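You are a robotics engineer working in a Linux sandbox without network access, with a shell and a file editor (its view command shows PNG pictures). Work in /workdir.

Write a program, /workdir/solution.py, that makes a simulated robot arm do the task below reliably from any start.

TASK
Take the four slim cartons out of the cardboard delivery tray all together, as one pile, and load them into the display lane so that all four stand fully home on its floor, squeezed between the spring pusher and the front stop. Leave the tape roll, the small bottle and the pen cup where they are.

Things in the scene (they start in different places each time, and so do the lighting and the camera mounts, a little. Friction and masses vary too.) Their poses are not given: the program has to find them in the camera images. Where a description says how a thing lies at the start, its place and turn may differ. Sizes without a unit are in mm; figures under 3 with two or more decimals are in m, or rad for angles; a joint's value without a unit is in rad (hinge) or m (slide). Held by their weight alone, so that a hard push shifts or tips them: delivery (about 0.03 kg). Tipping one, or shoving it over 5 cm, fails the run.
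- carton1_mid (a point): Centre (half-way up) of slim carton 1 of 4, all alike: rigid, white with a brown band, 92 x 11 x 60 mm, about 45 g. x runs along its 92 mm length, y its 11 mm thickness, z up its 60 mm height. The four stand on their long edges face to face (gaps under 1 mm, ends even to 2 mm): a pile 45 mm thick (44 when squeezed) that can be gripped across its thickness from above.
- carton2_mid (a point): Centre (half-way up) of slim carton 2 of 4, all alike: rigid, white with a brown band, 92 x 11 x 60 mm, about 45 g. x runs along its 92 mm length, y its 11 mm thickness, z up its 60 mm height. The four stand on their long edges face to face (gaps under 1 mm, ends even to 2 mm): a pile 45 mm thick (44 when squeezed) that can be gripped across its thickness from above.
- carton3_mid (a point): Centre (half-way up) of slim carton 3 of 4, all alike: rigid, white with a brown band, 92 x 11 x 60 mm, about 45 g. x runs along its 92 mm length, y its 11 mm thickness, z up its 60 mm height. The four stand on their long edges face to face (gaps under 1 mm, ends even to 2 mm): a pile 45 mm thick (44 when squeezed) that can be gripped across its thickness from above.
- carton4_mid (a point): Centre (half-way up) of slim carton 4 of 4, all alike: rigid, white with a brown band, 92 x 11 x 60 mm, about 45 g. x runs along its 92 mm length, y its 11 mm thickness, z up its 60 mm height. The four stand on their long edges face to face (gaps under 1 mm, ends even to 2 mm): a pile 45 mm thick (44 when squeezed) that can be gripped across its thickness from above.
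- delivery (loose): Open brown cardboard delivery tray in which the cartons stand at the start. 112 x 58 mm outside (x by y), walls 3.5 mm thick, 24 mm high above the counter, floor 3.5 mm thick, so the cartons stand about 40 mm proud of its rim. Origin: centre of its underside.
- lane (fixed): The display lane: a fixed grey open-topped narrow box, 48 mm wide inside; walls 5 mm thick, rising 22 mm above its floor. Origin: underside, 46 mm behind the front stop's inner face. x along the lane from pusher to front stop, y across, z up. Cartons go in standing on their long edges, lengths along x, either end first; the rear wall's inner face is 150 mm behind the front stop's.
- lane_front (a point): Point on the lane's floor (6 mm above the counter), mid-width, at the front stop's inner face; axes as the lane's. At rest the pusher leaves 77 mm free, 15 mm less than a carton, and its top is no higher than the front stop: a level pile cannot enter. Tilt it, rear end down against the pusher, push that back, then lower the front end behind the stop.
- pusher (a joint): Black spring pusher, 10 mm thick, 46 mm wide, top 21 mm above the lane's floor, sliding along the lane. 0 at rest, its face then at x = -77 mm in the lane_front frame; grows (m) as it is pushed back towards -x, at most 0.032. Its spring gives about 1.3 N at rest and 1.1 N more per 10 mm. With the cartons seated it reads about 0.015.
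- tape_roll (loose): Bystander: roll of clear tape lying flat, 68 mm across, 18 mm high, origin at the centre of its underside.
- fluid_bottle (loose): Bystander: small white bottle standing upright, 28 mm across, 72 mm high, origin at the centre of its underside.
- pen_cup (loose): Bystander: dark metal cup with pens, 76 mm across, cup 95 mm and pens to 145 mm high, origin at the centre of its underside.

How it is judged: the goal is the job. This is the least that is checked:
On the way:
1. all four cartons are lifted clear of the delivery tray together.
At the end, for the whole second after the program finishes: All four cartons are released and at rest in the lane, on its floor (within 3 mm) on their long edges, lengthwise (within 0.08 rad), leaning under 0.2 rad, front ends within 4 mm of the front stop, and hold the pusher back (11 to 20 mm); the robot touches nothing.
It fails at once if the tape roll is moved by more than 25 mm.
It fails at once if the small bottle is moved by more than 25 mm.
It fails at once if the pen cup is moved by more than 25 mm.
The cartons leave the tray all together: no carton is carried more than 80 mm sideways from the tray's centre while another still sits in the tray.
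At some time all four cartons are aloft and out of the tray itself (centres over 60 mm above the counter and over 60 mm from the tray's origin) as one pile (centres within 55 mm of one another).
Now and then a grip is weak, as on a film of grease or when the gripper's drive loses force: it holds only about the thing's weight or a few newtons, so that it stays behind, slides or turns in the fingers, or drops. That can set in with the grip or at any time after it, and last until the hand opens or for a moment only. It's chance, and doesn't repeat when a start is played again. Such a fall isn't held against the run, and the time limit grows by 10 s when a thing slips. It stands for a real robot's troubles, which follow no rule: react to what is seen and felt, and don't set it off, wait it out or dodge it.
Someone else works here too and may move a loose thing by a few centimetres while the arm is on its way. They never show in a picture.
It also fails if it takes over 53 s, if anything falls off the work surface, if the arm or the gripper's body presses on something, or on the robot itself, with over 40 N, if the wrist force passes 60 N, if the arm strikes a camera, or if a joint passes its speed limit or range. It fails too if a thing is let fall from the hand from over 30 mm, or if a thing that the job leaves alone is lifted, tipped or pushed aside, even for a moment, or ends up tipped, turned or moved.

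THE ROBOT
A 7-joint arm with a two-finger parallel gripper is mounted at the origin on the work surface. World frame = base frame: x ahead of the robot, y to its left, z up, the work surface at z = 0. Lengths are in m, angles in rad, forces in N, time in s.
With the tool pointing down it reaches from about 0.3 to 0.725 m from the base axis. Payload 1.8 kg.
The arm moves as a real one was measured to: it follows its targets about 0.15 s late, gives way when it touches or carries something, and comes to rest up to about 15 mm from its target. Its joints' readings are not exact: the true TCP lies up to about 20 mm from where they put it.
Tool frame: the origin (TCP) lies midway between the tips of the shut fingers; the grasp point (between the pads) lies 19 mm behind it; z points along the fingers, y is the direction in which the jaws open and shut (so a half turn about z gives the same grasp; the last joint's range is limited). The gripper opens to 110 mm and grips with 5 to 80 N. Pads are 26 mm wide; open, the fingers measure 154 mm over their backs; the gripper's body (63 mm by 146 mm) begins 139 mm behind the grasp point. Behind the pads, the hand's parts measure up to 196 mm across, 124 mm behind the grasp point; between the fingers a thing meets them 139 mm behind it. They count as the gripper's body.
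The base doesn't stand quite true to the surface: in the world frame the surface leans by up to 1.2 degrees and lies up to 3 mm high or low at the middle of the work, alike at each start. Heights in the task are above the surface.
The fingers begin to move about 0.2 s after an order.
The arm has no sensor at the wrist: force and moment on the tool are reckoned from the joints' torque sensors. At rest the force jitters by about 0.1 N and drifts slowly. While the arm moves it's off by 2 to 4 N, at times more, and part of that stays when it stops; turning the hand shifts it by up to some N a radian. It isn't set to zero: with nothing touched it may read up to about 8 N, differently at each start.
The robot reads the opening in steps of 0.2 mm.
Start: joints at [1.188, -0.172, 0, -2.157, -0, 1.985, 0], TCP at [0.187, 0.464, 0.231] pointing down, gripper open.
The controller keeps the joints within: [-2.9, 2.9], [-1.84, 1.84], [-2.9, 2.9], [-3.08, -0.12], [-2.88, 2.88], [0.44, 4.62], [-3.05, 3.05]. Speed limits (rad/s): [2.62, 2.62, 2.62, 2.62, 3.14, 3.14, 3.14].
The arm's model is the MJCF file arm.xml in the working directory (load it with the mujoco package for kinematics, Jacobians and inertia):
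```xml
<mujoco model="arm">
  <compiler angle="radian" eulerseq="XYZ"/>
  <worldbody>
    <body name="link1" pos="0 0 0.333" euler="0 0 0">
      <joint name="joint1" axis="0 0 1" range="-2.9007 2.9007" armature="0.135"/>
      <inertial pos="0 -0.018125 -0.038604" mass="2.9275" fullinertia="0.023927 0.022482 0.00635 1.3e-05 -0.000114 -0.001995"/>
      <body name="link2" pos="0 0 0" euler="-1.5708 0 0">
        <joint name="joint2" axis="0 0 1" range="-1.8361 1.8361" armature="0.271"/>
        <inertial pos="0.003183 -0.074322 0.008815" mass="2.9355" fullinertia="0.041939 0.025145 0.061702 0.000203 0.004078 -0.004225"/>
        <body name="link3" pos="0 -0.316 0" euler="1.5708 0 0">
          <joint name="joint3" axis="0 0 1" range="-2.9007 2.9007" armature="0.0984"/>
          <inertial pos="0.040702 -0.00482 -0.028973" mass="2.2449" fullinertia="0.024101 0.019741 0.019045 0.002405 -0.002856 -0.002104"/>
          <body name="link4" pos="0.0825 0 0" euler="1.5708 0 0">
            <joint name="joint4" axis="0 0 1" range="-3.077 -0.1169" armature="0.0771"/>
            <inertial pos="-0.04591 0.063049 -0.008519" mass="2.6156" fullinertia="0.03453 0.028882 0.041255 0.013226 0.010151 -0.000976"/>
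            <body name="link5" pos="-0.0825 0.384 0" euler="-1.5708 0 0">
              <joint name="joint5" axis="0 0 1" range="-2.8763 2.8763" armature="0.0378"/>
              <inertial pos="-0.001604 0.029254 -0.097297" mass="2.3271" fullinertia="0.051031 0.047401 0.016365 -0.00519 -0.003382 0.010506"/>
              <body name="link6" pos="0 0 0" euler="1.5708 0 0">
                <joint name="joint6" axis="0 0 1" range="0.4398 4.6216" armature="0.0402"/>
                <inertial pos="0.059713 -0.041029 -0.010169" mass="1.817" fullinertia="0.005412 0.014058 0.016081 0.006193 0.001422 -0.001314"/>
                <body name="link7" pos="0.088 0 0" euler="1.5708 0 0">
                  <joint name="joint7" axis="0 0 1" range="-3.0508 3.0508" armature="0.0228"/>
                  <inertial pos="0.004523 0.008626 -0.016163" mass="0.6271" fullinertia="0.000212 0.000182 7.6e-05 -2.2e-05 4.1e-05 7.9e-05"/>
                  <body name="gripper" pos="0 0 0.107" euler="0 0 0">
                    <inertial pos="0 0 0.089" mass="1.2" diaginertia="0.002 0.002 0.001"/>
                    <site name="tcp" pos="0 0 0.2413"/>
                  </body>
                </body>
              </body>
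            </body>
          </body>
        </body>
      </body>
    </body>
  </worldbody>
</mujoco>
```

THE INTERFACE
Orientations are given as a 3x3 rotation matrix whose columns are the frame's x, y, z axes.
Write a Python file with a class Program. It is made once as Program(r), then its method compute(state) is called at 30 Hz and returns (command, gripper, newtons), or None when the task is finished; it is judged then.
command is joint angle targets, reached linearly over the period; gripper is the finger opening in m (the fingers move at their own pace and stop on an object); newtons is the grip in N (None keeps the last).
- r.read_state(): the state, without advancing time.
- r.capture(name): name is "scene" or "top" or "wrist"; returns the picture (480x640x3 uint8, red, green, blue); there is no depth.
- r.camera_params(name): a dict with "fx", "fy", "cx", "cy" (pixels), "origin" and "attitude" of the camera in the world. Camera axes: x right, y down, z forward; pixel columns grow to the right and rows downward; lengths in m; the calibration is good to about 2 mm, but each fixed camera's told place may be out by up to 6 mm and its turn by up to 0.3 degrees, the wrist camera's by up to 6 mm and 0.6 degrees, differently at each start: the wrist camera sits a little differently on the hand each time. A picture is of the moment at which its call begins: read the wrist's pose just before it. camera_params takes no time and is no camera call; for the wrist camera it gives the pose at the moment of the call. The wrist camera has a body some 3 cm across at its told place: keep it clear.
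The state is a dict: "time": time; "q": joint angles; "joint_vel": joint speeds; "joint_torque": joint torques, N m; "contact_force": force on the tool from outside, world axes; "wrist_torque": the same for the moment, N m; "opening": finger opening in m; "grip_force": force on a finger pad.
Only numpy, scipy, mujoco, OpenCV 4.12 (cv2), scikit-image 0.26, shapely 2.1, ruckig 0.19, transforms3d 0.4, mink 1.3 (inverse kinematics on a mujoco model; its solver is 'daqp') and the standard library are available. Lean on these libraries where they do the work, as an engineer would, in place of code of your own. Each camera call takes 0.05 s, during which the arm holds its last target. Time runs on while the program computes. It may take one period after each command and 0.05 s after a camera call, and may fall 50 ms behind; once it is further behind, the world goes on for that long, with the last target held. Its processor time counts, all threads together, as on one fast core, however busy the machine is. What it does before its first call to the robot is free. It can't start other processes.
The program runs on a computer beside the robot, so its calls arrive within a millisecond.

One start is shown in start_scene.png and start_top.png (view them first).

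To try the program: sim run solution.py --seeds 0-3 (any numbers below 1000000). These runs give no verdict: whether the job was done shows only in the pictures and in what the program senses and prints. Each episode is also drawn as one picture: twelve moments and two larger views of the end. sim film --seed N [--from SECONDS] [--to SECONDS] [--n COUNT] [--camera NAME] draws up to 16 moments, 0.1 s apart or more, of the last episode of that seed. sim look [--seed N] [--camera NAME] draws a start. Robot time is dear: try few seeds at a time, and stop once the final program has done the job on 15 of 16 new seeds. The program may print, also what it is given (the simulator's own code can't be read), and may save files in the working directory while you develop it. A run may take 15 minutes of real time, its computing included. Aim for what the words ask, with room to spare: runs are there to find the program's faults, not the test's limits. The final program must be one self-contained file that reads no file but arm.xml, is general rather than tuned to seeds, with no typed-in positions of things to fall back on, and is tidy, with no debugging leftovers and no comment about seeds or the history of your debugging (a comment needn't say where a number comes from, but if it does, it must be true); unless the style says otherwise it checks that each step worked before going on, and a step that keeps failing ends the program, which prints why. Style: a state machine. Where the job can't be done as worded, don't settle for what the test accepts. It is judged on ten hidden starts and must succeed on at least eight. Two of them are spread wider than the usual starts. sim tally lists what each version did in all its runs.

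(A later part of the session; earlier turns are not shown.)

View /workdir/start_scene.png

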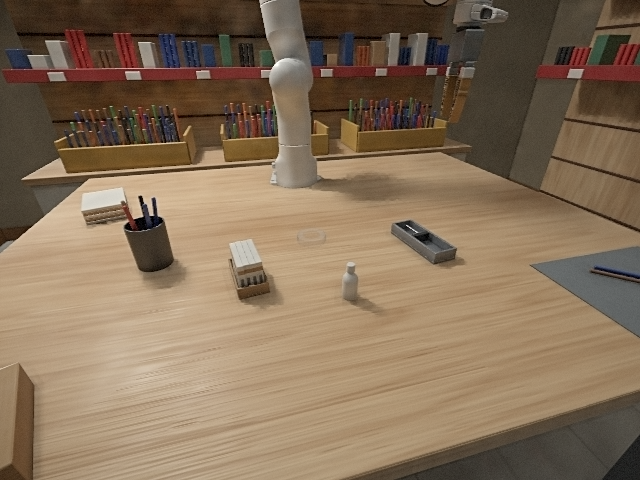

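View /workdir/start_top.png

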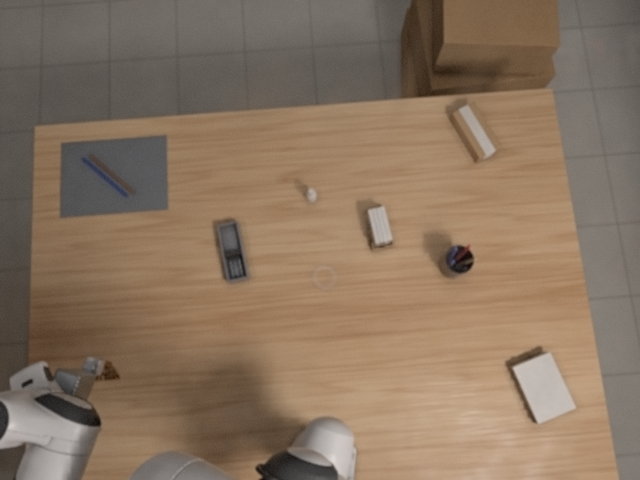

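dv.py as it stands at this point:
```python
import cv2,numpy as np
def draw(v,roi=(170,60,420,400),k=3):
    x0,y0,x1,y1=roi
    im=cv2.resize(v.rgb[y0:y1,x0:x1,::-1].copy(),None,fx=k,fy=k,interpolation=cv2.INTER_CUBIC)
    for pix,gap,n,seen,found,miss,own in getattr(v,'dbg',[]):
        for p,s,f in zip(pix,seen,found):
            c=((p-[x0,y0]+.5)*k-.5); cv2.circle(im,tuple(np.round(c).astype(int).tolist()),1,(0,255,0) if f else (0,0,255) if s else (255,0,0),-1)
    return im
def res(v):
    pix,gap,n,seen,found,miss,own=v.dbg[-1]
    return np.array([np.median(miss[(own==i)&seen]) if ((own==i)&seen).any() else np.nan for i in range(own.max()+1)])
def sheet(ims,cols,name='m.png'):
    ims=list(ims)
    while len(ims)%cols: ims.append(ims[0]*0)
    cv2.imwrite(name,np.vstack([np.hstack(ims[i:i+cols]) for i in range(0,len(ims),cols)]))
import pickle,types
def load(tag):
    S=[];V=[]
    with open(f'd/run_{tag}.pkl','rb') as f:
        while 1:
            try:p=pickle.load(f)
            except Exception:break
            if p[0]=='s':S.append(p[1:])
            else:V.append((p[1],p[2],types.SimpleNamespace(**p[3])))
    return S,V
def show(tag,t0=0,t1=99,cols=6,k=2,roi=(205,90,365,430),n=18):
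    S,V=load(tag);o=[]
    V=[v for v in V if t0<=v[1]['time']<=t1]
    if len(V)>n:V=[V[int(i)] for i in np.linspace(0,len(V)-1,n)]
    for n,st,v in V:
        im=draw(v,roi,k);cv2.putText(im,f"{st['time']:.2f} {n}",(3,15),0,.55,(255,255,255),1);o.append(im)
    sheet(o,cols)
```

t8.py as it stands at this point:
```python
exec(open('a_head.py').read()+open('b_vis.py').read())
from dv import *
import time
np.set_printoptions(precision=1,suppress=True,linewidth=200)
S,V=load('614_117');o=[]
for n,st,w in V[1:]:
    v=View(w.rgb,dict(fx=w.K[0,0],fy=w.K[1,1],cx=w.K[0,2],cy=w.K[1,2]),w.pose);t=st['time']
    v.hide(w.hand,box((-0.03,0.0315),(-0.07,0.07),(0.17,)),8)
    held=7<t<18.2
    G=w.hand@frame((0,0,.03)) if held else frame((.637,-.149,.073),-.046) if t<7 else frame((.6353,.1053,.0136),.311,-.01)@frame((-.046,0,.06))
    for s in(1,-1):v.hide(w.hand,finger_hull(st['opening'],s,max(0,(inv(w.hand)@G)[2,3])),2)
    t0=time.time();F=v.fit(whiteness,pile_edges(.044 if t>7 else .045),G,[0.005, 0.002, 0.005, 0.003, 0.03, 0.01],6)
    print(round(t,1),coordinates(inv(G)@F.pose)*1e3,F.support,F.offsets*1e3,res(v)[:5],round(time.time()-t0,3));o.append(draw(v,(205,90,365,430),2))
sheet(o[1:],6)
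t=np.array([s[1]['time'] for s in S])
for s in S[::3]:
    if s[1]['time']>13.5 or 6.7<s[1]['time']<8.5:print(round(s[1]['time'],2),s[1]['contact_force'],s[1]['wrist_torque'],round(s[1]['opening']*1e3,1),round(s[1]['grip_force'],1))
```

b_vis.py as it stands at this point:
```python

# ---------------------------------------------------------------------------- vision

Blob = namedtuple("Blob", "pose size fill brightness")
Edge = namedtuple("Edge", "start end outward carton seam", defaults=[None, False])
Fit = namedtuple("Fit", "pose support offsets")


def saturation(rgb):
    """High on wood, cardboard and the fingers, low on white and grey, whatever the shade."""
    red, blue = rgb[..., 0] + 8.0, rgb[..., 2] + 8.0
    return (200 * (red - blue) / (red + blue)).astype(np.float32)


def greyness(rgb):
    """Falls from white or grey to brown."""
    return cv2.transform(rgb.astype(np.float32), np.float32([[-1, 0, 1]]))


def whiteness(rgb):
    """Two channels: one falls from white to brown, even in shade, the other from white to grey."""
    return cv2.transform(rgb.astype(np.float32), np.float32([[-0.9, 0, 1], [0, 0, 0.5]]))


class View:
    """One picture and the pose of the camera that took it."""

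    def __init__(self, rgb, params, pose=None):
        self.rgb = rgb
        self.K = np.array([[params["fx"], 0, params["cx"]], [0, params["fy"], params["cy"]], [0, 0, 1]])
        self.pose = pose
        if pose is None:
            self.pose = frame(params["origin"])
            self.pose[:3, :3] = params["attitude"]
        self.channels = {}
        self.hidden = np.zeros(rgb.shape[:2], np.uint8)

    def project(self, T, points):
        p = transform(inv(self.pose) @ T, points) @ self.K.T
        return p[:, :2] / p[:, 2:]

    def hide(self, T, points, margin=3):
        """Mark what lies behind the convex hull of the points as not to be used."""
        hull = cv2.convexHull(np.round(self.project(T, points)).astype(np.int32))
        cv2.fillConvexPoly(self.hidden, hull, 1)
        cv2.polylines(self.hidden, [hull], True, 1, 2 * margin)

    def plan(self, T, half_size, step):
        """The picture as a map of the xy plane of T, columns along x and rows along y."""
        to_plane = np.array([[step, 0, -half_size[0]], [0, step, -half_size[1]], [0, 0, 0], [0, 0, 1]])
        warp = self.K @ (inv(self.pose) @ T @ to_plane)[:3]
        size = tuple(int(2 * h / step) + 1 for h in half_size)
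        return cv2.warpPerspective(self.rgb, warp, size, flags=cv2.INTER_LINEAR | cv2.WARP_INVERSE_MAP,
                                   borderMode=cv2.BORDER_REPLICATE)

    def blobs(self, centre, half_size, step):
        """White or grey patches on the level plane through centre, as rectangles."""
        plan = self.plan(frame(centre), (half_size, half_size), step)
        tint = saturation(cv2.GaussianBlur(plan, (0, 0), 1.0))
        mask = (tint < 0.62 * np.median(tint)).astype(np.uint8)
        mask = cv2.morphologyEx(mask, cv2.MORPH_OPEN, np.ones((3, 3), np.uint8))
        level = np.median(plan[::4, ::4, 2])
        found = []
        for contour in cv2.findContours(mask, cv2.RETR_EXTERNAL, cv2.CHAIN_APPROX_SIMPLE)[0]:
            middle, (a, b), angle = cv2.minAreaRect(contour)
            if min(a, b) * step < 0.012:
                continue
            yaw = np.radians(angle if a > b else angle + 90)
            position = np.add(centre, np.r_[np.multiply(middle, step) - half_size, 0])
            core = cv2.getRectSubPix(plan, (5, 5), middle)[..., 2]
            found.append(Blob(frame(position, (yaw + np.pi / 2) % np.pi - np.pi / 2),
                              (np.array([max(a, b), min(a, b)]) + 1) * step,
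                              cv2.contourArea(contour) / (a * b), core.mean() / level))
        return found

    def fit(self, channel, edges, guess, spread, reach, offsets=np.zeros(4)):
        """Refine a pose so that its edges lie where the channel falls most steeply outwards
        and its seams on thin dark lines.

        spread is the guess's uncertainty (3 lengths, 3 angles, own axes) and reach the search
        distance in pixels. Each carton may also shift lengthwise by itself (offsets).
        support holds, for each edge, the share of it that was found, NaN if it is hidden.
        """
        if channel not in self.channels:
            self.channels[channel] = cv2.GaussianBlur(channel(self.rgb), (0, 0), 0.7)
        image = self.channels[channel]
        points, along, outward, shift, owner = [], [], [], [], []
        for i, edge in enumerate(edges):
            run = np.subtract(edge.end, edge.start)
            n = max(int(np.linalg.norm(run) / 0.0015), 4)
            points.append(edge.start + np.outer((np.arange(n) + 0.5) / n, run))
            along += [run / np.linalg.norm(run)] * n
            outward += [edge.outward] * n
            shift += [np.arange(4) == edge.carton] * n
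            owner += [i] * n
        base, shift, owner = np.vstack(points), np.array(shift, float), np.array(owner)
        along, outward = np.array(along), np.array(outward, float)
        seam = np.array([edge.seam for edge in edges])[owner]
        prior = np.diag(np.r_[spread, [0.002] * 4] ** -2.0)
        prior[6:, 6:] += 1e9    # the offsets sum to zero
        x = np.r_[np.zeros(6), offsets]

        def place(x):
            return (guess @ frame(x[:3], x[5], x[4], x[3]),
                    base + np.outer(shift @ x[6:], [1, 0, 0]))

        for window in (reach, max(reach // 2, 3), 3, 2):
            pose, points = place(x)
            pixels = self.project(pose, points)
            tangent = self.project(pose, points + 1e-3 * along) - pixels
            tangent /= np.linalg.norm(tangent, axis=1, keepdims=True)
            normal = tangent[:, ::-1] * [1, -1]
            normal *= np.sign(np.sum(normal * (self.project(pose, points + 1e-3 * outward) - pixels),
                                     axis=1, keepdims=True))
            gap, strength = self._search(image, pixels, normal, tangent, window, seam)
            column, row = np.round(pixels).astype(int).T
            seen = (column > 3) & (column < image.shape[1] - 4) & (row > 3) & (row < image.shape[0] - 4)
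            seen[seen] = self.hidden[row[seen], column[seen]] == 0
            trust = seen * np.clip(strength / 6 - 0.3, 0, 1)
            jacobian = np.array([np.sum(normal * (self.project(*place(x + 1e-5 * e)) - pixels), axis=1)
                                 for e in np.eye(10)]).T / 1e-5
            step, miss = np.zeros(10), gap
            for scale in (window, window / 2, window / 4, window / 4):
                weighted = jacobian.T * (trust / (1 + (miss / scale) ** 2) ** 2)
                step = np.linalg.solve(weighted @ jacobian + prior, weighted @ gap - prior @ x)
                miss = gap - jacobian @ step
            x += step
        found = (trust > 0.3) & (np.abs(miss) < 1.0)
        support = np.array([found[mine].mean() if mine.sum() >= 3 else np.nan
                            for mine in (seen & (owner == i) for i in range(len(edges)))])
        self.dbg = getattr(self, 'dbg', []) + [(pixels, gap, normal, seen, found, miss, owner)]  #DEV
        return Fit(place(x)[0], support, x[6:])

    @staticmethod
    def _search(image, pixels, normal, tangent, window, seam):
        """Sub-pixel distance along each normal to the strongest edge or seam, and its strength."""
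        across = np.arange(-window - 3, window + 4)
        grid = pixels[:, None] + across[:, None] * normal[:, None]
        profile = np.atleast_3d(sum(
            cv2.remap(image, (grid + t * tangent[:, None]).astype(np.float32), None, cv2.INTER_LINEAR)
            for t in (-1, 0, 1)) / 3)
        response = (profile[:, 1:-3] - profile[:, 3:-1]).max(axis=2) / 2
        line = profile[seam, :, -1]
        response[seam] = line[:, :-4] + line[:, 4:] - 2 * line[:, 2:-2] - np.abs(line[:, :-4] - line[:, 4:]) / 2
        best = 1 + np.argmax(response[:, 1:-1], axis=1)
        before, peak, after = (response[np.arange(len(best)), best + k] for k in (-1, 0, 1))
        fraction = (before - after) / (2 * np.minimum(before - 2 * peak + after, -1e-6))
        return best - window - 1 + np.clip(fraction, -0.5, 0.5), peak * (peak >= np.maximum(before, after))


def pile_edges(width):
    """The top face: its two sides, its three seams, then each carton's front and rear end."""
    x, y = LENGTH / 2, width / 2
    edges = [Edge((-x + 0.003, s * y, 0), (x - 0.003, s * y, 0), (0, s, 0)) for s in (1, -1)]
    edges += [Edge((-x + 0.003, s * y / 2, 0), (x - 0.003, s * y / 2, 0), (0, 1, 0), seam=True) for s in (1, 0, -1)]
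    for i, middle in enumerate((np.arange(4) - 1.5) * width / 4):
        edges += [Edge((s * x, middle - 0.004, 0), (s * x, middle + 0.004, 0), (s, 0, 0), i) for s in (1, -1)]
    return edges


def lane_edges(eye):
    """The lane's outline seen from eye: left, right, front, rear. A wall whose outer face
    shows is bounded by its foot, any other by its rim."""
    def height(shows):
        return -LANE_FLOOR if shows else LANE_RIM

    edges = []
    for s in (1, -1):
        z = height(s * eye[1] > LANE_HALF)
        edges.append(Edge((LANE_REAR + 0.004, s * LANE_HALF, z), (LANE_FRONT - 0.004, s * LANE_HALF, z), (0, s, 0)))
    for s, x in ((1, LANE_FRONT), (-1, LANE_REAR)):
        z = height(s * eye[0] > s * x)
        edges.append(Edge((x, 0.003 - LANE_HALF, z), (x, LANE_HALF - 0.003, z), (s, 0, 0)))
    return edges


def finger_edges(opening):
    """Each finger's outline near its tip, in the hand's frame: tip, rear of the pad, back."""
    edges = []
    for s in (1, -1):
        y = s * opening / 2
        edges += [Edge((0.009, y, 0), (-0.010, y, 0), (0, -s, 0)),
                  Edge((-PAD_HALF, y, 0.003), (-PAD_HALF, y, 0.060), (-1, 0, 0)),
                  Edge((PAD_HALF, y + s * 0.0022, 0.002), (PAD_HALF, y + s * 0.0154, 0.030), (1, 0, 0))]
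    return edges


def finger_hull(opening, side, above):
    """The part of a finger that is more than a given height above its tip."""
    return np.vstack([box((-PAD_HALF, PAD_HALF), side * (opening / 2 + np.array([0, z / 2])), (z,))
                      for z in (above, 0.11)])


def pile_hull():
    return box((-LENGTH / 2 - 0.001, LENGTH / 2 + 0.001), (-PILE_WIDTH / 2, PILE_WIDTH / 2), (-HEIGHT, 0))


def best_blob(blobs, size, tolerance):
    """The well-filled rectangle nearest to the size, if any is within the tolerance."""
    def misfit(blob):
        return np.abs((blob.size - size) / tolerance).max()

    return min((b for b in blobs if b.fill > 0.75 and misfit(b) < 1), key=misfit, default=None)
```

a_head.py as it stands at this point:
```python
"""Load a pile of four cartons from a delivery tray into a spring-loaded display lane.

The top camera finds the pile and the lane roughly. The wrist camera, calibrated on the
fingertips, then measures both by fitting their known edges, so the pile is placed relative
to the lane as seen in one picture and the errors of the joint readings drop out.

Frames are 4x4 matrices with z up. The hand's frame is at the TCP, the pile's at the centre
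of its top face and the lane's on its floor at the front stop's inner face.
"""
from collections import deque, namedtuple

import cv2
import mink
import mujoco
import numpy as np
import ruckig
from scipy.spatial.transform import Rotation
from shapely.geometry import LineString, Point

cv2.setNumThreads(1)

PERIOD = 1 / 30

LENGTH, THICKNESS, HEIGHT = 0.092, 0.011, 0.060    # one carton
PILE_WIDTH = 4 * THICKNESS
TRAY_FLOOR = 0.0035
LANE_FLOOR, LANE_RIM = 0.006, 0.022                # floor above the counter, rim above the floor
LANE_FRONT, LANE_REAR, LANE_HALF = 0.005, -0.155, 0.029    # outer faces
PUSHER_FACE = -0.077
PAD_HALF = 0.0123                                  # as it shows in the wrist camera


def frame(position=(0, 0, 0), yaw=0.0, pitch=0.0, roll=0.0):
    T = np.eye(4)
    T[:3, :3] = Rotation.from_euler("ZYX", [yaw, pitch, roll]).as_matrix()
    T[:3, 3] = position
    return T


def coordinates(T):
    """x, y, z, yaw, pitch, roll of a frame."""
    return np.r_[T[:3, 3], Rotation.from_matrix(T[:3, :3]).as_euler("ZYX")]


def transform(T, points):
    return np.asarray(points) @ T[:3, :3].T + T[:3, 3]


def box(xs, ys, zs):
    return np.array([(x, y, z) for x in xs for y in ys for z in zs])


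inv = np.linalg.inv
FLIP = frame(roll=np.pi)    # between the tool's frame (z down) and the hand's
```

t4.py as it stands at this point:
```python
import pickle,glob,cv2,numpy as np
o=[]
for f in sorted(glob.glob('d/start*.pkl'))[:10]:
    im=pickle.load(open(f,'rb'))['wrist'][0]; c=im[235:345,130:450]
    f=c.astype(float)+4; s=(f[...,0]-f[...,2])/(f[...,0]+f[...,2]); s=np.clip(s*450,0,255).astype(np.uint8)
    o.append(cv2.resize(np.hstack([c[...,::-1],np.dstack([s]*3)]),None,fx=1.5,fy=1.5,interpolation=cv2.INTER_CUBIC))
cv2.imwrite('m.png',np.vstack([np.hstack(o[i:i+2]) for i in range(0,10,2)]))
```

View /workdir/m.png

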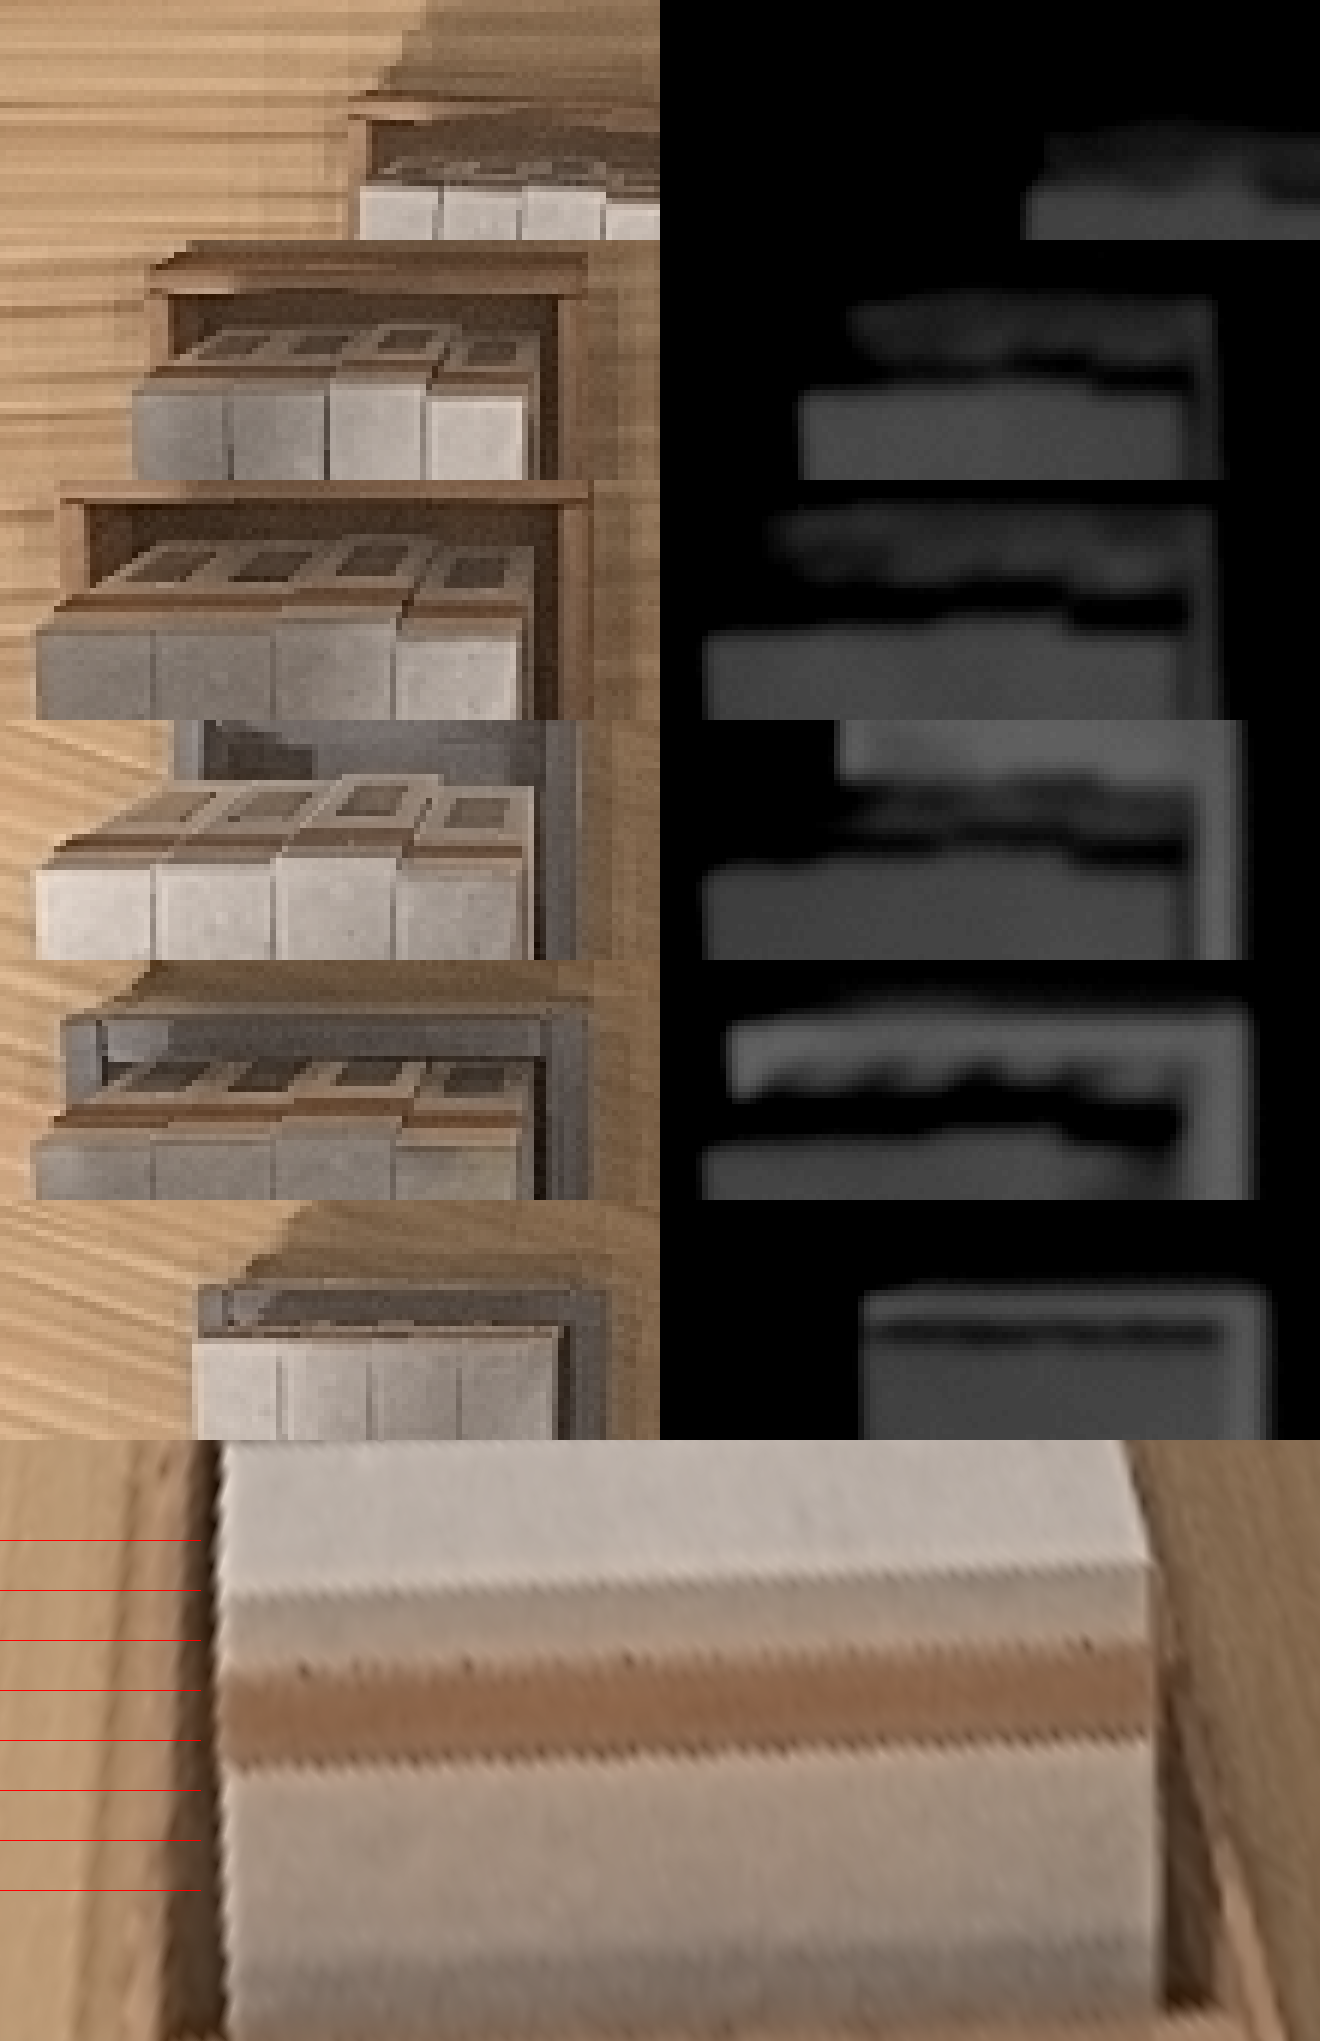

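```bash
cd /workdir; cat > b_vis.py <<'E'

# ---------------------------------------------------------------------------- vision

Blob = namedtuple("Blob", "pose size fill")
Edge = namedtuple("Edge", "start end outward kind carton", defaults=["step", None])
Fit = namedtuple("Fit", "pose support offsets")


def saturation(rgb):
    """High on wood, cardboard and the fingers, low on white and grey, whatever the shade."""
    red, blue = rgb[..., 0] + np.float32(8), rgb[..., 2] + np.float32(8)
    return 200 * (red - blue) / (red + blue)


def greyness(rgb):
    """Falls from white or grey to brown."""
    return cv2.transform(rgb.astype(np.float32), np.float32([[-1, 0, 1]]))


def whiteness(rgb):
    """Two channels: the tint, which falls from white to brown even in shade, and the brightness."""
    return cv2.transform(rgb.astype(np.float32), np.float32([[-0.9, 0, 1], [0, 0, 0.5]]))


class View:
    """One picture and the pose of the camera that took it."""

    def __init__(self, rgb, params, pose=None):
        self.rgb = rgb
        self.K = np.array([[params["fx"], 0, params["cx"]], [0, params["fy"], params["cy"]], [0, 0, 1]])
        self.pose = pose
        if pose is None:
            self.pose = frame(params["origin"])
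            self.pose[:3, :3] = params["attitude"]
        self.channels = {}
        self.hidden = np.zeros(rgb.shape[:2], np.uint8)

    def project(self, T, points):
        p = transform(inv(self.pose) @ T, points) @ self.K.T
        return p[:, :2] / p[:, 2:]

    def hide(self, T, points, margin=3):
        """Mark what lies behind the convex hull of the points as not to be used."""
        hull = cv2.convexHull(np.round(self.project(T, points)).astype(np.int32))
        cv2.fillConvexPoly(self.hidden, hull, 1)
        cv2.polylines(self.hidden, [hull], True, 1, 2 * margin)

    def plan(self, T, half_size, step):
        """The picture as a square map of the xy plane of T, columns along x and rows along y."""
        to_plane = np.array([[step, 0, -half_size], [0, step, -half_size], [0, 0, 0], [0, 0, 1]])
        warp = self.K @ (inv(self.pose) @ T @ to_plane)[:3]
        size = round(2 * half_size / step) + 1
        return cv2.warpPerspective(self.rgb, warp, (size, size), flags=cv2.INTER_LINEAR | cv2.WARP_INVERSE_MAP,
                                   borderMode=cv2.BORDER_REPLICATE)

    def blobs(self, centre, half_size, step):
        """White or grey patches on the level plane through centre, as rectangles."""
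        tint = saturation(cv2.GaussianBlur(self.plan(frame(centre), half_size, step), (0, 0), 1.0))
        mask = (tint < 0.62 * np.median(tint)).astype(np.uint8)
        mask = cv2.morphologyEx(mask, cv2.MORPH_OPEN, np.ones((3, 3), np.uint8))
        found = []
        for contour in cv2.findContours(mask, cv2.RETR_EXTERNAL, cv2.CHAIN_APPROX_SIMPLE)[0]:
            middle, (a, b), angle = cv2.minAreaRect(contour)
            if min(a, b) * step > 0.012:
                yaw = np.radians(angle if a > b else angle + 90)
                position = np.add(centre, np.r_[np.multiply(middle, step) - half_size, 0])
                found.append(Blob(frame(position, (yaw + np.pi / 2) % np.pi - np.pi / 2),
                                  (np.array([max(a, b), min(a, b)]) + 1) * step,
                                  cv2.contourArea(contour) / (a * b)))
        return found

    def fit(self, channel, edges, guess, spread, reach, offsets=(0, 0, 0, 0), widening=1e-6):
        """Refine a pose so that its edges fall on those in the picture.

        spread is the guess's uncertainty (3 lengths, 3 angles, own axes) and reach the search
        distance in pixels. Each carton may also shift lengthwise by itself (offsets), and the
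        width may be out by the share widening. The fit's support holds, for each edge, the
        share of it that was found, or NaN if it is hidden.
        """
        if channel not in self.channels:
            self.channels[channel] = cv2.GaussianBlur(channel(self.rgb), (0, 0), 0.7)
        image = self.channels[channel]
        start, end, outward, kind, carton = (np.array(column) for column in zip(*edges))
        lengths = np.linalg.norm(end - start, axis=1)
        counts = np.maximum((lengths / 0.0015).astype(int), 4)
        owner = np.repeat(np.arange(len(edges)), counts)
        share = np.concatenate([(np.arange(n) + 0.5) / n for n in counts])
        base = start[owner] + share[:, None] * (end - start)[owner]
        along, outward, kind = ((end - start) / lengths[:, None])[owner], outward[owner], kind[owner]
        member = (carton[owner, None] == np.arange(4)).astype(float)
        prior = np.diag(np.r_[spread, [0.002] * 4, widening] ** -2.0)
        prior[6:10, 6:10] += 1e9    # the offsets sum to zero
        x = np.r_[np.zeros(6), offsets, 0.0]

        def place(x):
            return (guess @ frame(x[:3], x[5], x[4], x[3]),
                    base * [1, 1 + x[10], 1] + np.outer(member @ x[6:10], [1, 0, 0]))

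        for window in (reach, max(reach // 2, 3), 3, 2):
            pose, points = place(x)
            pixels = self.project(pose, points)
            tangent = self.project(pose, points + 1e-3 * along) - pixels
            tangent /= np.linalg.norm(tangent, axis=1, keepdims=True)
            normal = tangent[:, ::-1] * [1, -1]
            outside = self.project(pose, points + 1e-3 * outward) - pixels
            normal *= np.sign(np.sum(normal * outside, axis=1, keepdims=True))
            gap, strength = self._search(image, pixels, normal, tangent, window, kind)
            column, row = np.round(pixels).astype(int).T
            seen = (column > 3) & (column < image.shape[1] - 4) & (row > 3) & (row < image.shape[0] - 4)
            seen[seen] = self.hidden[row[seen], column[seen]] == 0
            trust = seen * np.clip(strength / 5 - 0.3, 0, 1)
            jacobian = np.array([np.sum(normal * (self.project(*place(x + 1e-5 * e)) - pixels), axis=1)
                                 for e in np.eye(len(x))]).T / 1e-5
            miss = gap
            for scale in (window, window / 2, window / 3, window / 3):
                weighted = jacobian.T * (trust / (1 + (miss / scale) ** 2) ** 2)
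                step = np.linalg.solve(weighted @ jacobian + prior, weighted @ gap - prior @ x)
                miss = gap - jacobian @ step
            x += step
        found = (trust > 0.2) & (np.abs(miss) < 1.2)
        support = np.array([found[mine].mean() if mine.sum() >= 3 else np.nan
                            for mine in (seen & (owner == i) for i in range(len(edges)))])
        self.dbg = getattr(self, 'dbg', [])[-1:] + [(pixels, gap, normal, seen, found, miss, owner)]  #DEV
        return Fit(place(x)[0], support, x[6:10])

    @staticmethod
    def _search(image, pixels, normal, tangent, window, kind):
        """Sub-pixel distance along each normal to the strongest feature, and its strength.
        A step is a fall in any channel, a tint one in the first, a seam a dark line in the last."""
        across = np.arange(-window - 3, window + 4)
        grid = pixels[:, None] + across[:, None] * normal[:, None]
        profile = np.atleast_3d(sum(
            cv2.remap(image, (grid + t * tangent[:, None]).astype(np.float32), None, cv2.INTER_LINEAR)
            for t in (-1, 0, 1)) / 3)
        fall = (profile[:, 1:-3] - profile[:, 3:-1]) / 2
        left, middle, right = profile[:, :-4, -1], profile[:, 2:-2, -1], profile[:, 4:, -1]
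        response = np.select([kind[:, None] == "tint", kind[:, None] == "seam"],
                             [fall[..., 0], left + right - 2 * middle - np.abs(left - right) / 2], fall.max(axis=2))
        best = 1 + np.argmax(response[:, 1:-1], axis=1)
        before, peak, after = (response[np.arange(len(best)), best + k] for k in (-1, 0, 1))
        fraction = (before - after) / (2 * np.minimum(before - 2 * peak + after, -1e-6))
        return best - window - 1 + np.clip(fraction, -0.5, 0.5), peak * (peak >= np.maximum(before, after))


def pile_edges():
    """The top face: two sides, three seams, four rear ends, four front ends. A front end shows
    best where white turns to brown, between the top and the band."""
    x, side = LENGTH / 2, PILE_WIDTH / 2 - BEVEL
    middles = (np.arange(4) - 1.5) * THICKNESS
    return ([Edge((0.003 - x, s * side, 0), (x - 0.003, s * side, 0), (0, s, 0)) for s in (1, -1)]
            + [Edge((0.003 - x, y, 0), (x - 0.003, y, 0), (0, 1, 0), "seam") for y in (THICKNESS, 0, -THICKNESS)]
            + [Edge((BEVEL - x, y - 0.004, 0), (BEVEL - x, y + 0.004, 0), (-1, 0, 0), "step", i)
               for i, y in enumerate(middles)]
            + [Edge((x, y - 0.004, -0.004), (x, y + 0.004, -0.004), (1, 0, 0), "tint", i)
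               for i, y in enumerate(middles)])


def pile_score(fit):
    """1 if the sides, seams and both ends were all found, less for each group that wasn't."""
    groups = [part[np.isfinite(part)] for part in np.split(fit.support, [2, 5, 9])]
    return np.mean([part.mean() if len(part) else 0.0 for part in groups])


def lane_edges(eye):
    """The lane's outline seen from eye: left, right, front, rear. A wall whose outer face
    shows is bounded by its foot, any other by its rim."""
    def height(shows):
        return -LANE_FLOOR if shows else LANE_RIM

    edges = []
    for s in (1, -1):
        y, z = s * LANE_HALF, height(s * eye[1] > LANE_HALF)
        edges.append(Edge((LANE_REAR + 0.004, y, z), (LANE_FRONT - 0.004, y, z), (0, s, 0)))
    for s, x in ((1, LANE_FRONT), (-1, LANE_REAR)):
        z = height(s * eye[0] > s * x)
        edges.append(Edge((x, 0.003 - LANE_HALF, z), (x, LANE_HALF - 0.003, z), (s, 0, 0)))
    return edges


def finger_edges(opening):
    """Each finger's outline near its tip, in the hand's frame: tip, rear of the pad, back."""
    edges = []
    for s in (1, -1):
        y = s * opening / 2
        edges += [Edge((0.009, y, 0), (-0.010, y, 0), (0, -s, 0)),
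                  Edge((-PAD_HALF, y, 0.003), (-PAD_HALF, y, 0.060), (-1, 0, 0)),
                  Edge((PAD_HALF, y + s * 0.0022, 0.002), (PAD_HALF, y + s * 0.0154, 0.030), (1, 0, 0))]
    return edges


def finger_hull(opening, side, above):
    """The part of a finger that is more than a given height above its tip."""
    return np.vstack([box((-PAD_HALF, PAD_HALF), side * (opening / 2 + np.array([0, z / 2])), (z,))
                      for z in (above, 0.11)])


def best_blob(blobs, size, tolerance):
    """The well-filled rectangle nearest to the size, if any is within the tolerance."""
    def misfit(blob):
        return np.abs((blob.size - size) / tolerance).max()

    return min((b for b in blobs if b.fill > 0.7 and misfit(b) < 1), key=misfit, default=None)


class Counter:
    """What the top camera shows of the counter: grey or white things and the bare places between."""

    CENTRE, HALF, STEP = np.array([0.4, 0.0, 0.04]), 0.6, 0.0025

    def __init__(self, view):
        self.blobs = [b for b in view.blobs(self.CENTRE, self.HALF, self.STEP)
                      if 0.25 < np.hypot(*b.pose[:2, 3]) < 0.8]
        plan = cv2.GaussianBlur(view.plan(frame(self.CENTRE), self.HALF, self.STEP), (0, 0), 1.0)
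        rows, columns = np.indices(plan.shape[:2])
        self.xy = np.dstack([columns, rows]) * self.STEP - self.HALF + self.CENTRE[:2]
        self.radius = np.linalg.norm(self.xy, axis=2)
        tint = np.clip(saturation(plan), 0, 255).astype(np.uint8)
        bare = (tint > 0.86 * cv2.medianBlur(tint, 61)) & (tint > 0.62 * np.median(tint))
        self.room = cv2.distanceTransform(bare.astype(np.uint8), cv2.DIST_L2, 3) * self.STEP
        self.shade = cv2.blur(plan[..., 0], (17, 17))

    def darkest(self, away_from):
        """The darkest spot within reach that is not on the given thing: the pen cup."""
        allowed = (self.radius > 0.3) & (self.xy[..., 0] > 0.2) & (self.radius < 0.9)
        allowed &= np.linalg.norm(self.xy - away_from[:2], axis=2) > 0.085
        return self.xy[allowed][np.argmin(self.shade[allowed])]

    def bare_spot(self, near, avoid):
        """The nearest place with room for the pile and the fingers, clear of a further point."""
        allowed = (self.room > 0.08) & (self.radius > 0.35) & (self.radius < 0.7)
        spots = self.xy[allowed & (np.linalg.norm(self.xy - avoid[:2], axis=2) > 0.13)]
        return spots[np.argmin(np.linalg.norm(spots - near[:2], axis=1))] if len(spots) else None

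E
python - <<'E'
s=open('/workdir/a_head.py').read()
s=s.replace('TRAY_FLOOR =','BEVEL = 0.0003                                     # how far inside its edges a carton\'s top seems to end\nTRAY_FLOOR =')
s=s.replace('''FLIP = frame''','''PILE_HULL = box((-LENGTH / 2, LENGTH / 2), (-PILE_WIDTH / 2, PILE_WIDTH / 2), (-HEIGHT, 0))
BODY_HULL = box((-0.0315, 0.0315), (-0.073, 0.073), (0.17,))    # the gripper's body, where it bounds the view
FLIP = frame''').replace('from collections import deque, namedtuple','from collections import defaultdict, deque, namedtuple')
open('/workdir/a_head.py','w').write(s)
E
cat > t8.py <<'E'
exec(open('a_head.py').read()+open('b_vis.py').read())
from dv import *
import time,glob
np.set_printoptions(precision=1,suppress=True,linewidth=200)
S,V=load('614_117');o=[]
for n,st,w in V[1:]:
    v=View(w.rgb,dict(fx=w.K[0,0],fy=w.K[1,1],cx=w.K[0,2],cy=w.K[1,2]),w.pose);t=st['time']
    v.hide(w.hand,BODY_HULL,8)
    held=7<t<18.2
    G=w.hand@frame((0,0,.03)) if held else frame((.637,-.149,.073),-.046) if t<7 else frame((.6353,.1053,.0136),.311,-.01)@frame((-.046,0,.06))
    for s in(1,-1):v.hide(w.hand,finger_hull(st['opening'],s,max(0,(inv(w.hand)@G)[2,3])),2)
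    t0=time.time();F=v.fit(whiteness,pile_edges(),G,[0.005, 0.002, 0.005, 0.003, 0.03, 0.01],6,widening=1e-6 if held else .03)
    print(round(t,1),coordinates(inv(G)@F.pose)*1e3,round(pile_score(F),2),F.support,F.offsets*1e3,res(v)[:5],round(time.time()-t0,3))
for f in sorted(glob.glob('d/start*.pkl')):
    D=pickle.load(open(f,'rb'));t0=time.time();v=View(*D['top']);C=Counter(v);l=best_blob(C.blobs,(0.163, 0.063), (0.018, 0.014));p=best_blob(C.blobs, (0.102, 0.054), (0.018, 0.014))
    cup=C.darkest(l.pose[:3,3]);b=best_blob(C.blobs,(.031,.024),(.014,.012));sp=C.bare_spot((l.pose+p.pose)[:3,3]/2,p.pose[:3,3]);print(time.time()-t0,b is None)
    im=v.plan(frame(C.CENTRE),C.HALF,C.STEP)[...,::-1].copy();im[C.room>.08,1]=200;im[C.room==0,2]=255
    for q,c in((cup,(255,0,0)),(sp,(255,255,255)),(b.pose[:2,3],(0,0,0))):cv2.circle(im,tuple(((q-C.CENTRE[:2]+C.HALF)/C.STEP).astype(int).tolist()),8,c,2)
    o.append(im)
sheet(o,4)
E
python t8.py
```

View /workdir/m.png

```text
4.8 [  0.5  -0.2   0.8  -5.4 -14.6  -0.3] 1.0 [1. 1. 1. 1. 1. 1. 1. 1. 1. 1. 1. 1. 1.] [-0.8  0.8  0.  -0. ] [-0.1  0.3  0.1  0.1  0.1] 0.011
5.8 [ -0.4   0.2   0.7  -3.7 -15.   -0.4] 1.0 [1. 1. 1. 1. 1. 1. 1. 1. 1. 1. 1. 1. 1.] [-1.   0.7  0.1  0.1] [-0.2  0.4  0.1  0.2  0.2] 0.009
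7.7 [-0.9  0.8 -0.   2.   2.7 -0.3] 0.88 [1.  0.1 1.  1.  1.  nan 1.  1.  1.  1.  1.  1.  1. ] [-1.2  0.8  0.2  0.2] [-0.4  1.4 -0.   0.1  0. ] 0.007
9.0 [-0.8  0.8  0.2  2.   4.5 -0.3] 0.96 [0.9 0.7 1.  1.  1.  nan 1.  1.  1.  1.  1.  1.  1. ] [-1.3  0.8  0.2  0.2] [-0.6  1.1 -0.   0.1  0. ] 0.007
11.8 [-0.9  0.8  0.1  0.3 -7.1 -0.4] 0.97 [1.  0.8 1.  1.  1.  nan 1.  1.  1.  1.  1.  1.  1. ] [-0.3  0.6 -0.  -0.3] [-0.2  0.7  0.1  0.1 -0. ] 0.007
13.0 [-0.9  0.8  0.2 -0.  -7.1 -0.5] 0.96 [1.  0.7 1.  1.  1.  nan 1.  1.  1.  1.  1.  1.  1. ] [-0.3  0.6 -0.  -0.3] [-0.3  0.7  0.   0.1  0. ] 0.007
13.7 [-0.9  0.8  0.2 -0.  -7.4 -0.5] 0.96 [1.  0.7 1.  1.  1.  nan 1.  1.  1.  1.  1.  1.  1. ] [-0.3  0.6 -0.  -0.3] [-0.3  0.7  0.   0.1  0. ] 0.008
14.8 [-0.9  0.8  0.1  0.1 -7.2 -0.4] 0.97 [1.  0.7 1.  1.  1.  nan 1.  1.  1.  1.  1.  1.  1. ] [-0.2  0.6 -0.  -0.3] [-0.3  0.9  0.   0.1  0. ] 0.008
15.8 [-0.9  0.8  0.2  0.4 -7.9 -0.4] 0.95 [1.  0.6 1.  1.  1.  nan 1.  1.  1.  1.  1.  1.  1. ] [-0.3  0.7 -0.  -0.4] [-0.2  0.5  0.   0.1  0. ] 0.008
17.3 [-0.7  0.8 -0.   4.6  2.8 -0.5] 0.93 [1.  0.4 1.  1.  1.  nan 1.  1.  1.  1.  1.  1.  1. ] [-0.5  0.6 -0.  -0.1] [-0.5  1.3  0.   0.1  0. ] 0.007
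18.0 [-0.3  0.7  0.5  2.7 22.7 -0.5] 0.92 [0.9 0.5 1.  1.  1.  nan 1.  1.  1.  1.  1.  1.  1. ] [-0.8  0.7  0.   0.1] [-0.4  1.2 -0.   0.1  0.1] 0.008
18.7 [-2.4  1.5  1.7 -0.9 -6.4 -0.8] 0.99 [0.9 1.  1.  1.  1.  1.  1.  1.  1.  1.  1.  1.  1. ] [-0.2  0.1  0.   0.1] [-0.3  0.7  0.   0.2  0.3] 0.007
20.1 [-1.7  0.8  0.3 -1.2  0.9 -0.3] 0.99 [1.  0.9 1.  1.  1.  1.  1.  1.  1.  1.  1.  1.  1. ] [-0.  -0.  -0.1  0.2] [-0.1  1.1  0.   0.1  0.4] 0.007
0.037039995193481445 False
0.032363176345825195 False
0.028867721557617188 False
0.028459548950195312 False
0.03066563606262207 False
0.029062271118164062 False
0.02870488166809082 False
0.030848979949951172 False
0.03426623344421387 False
0.03132200241088867 False
0.030043363571166992 False
```

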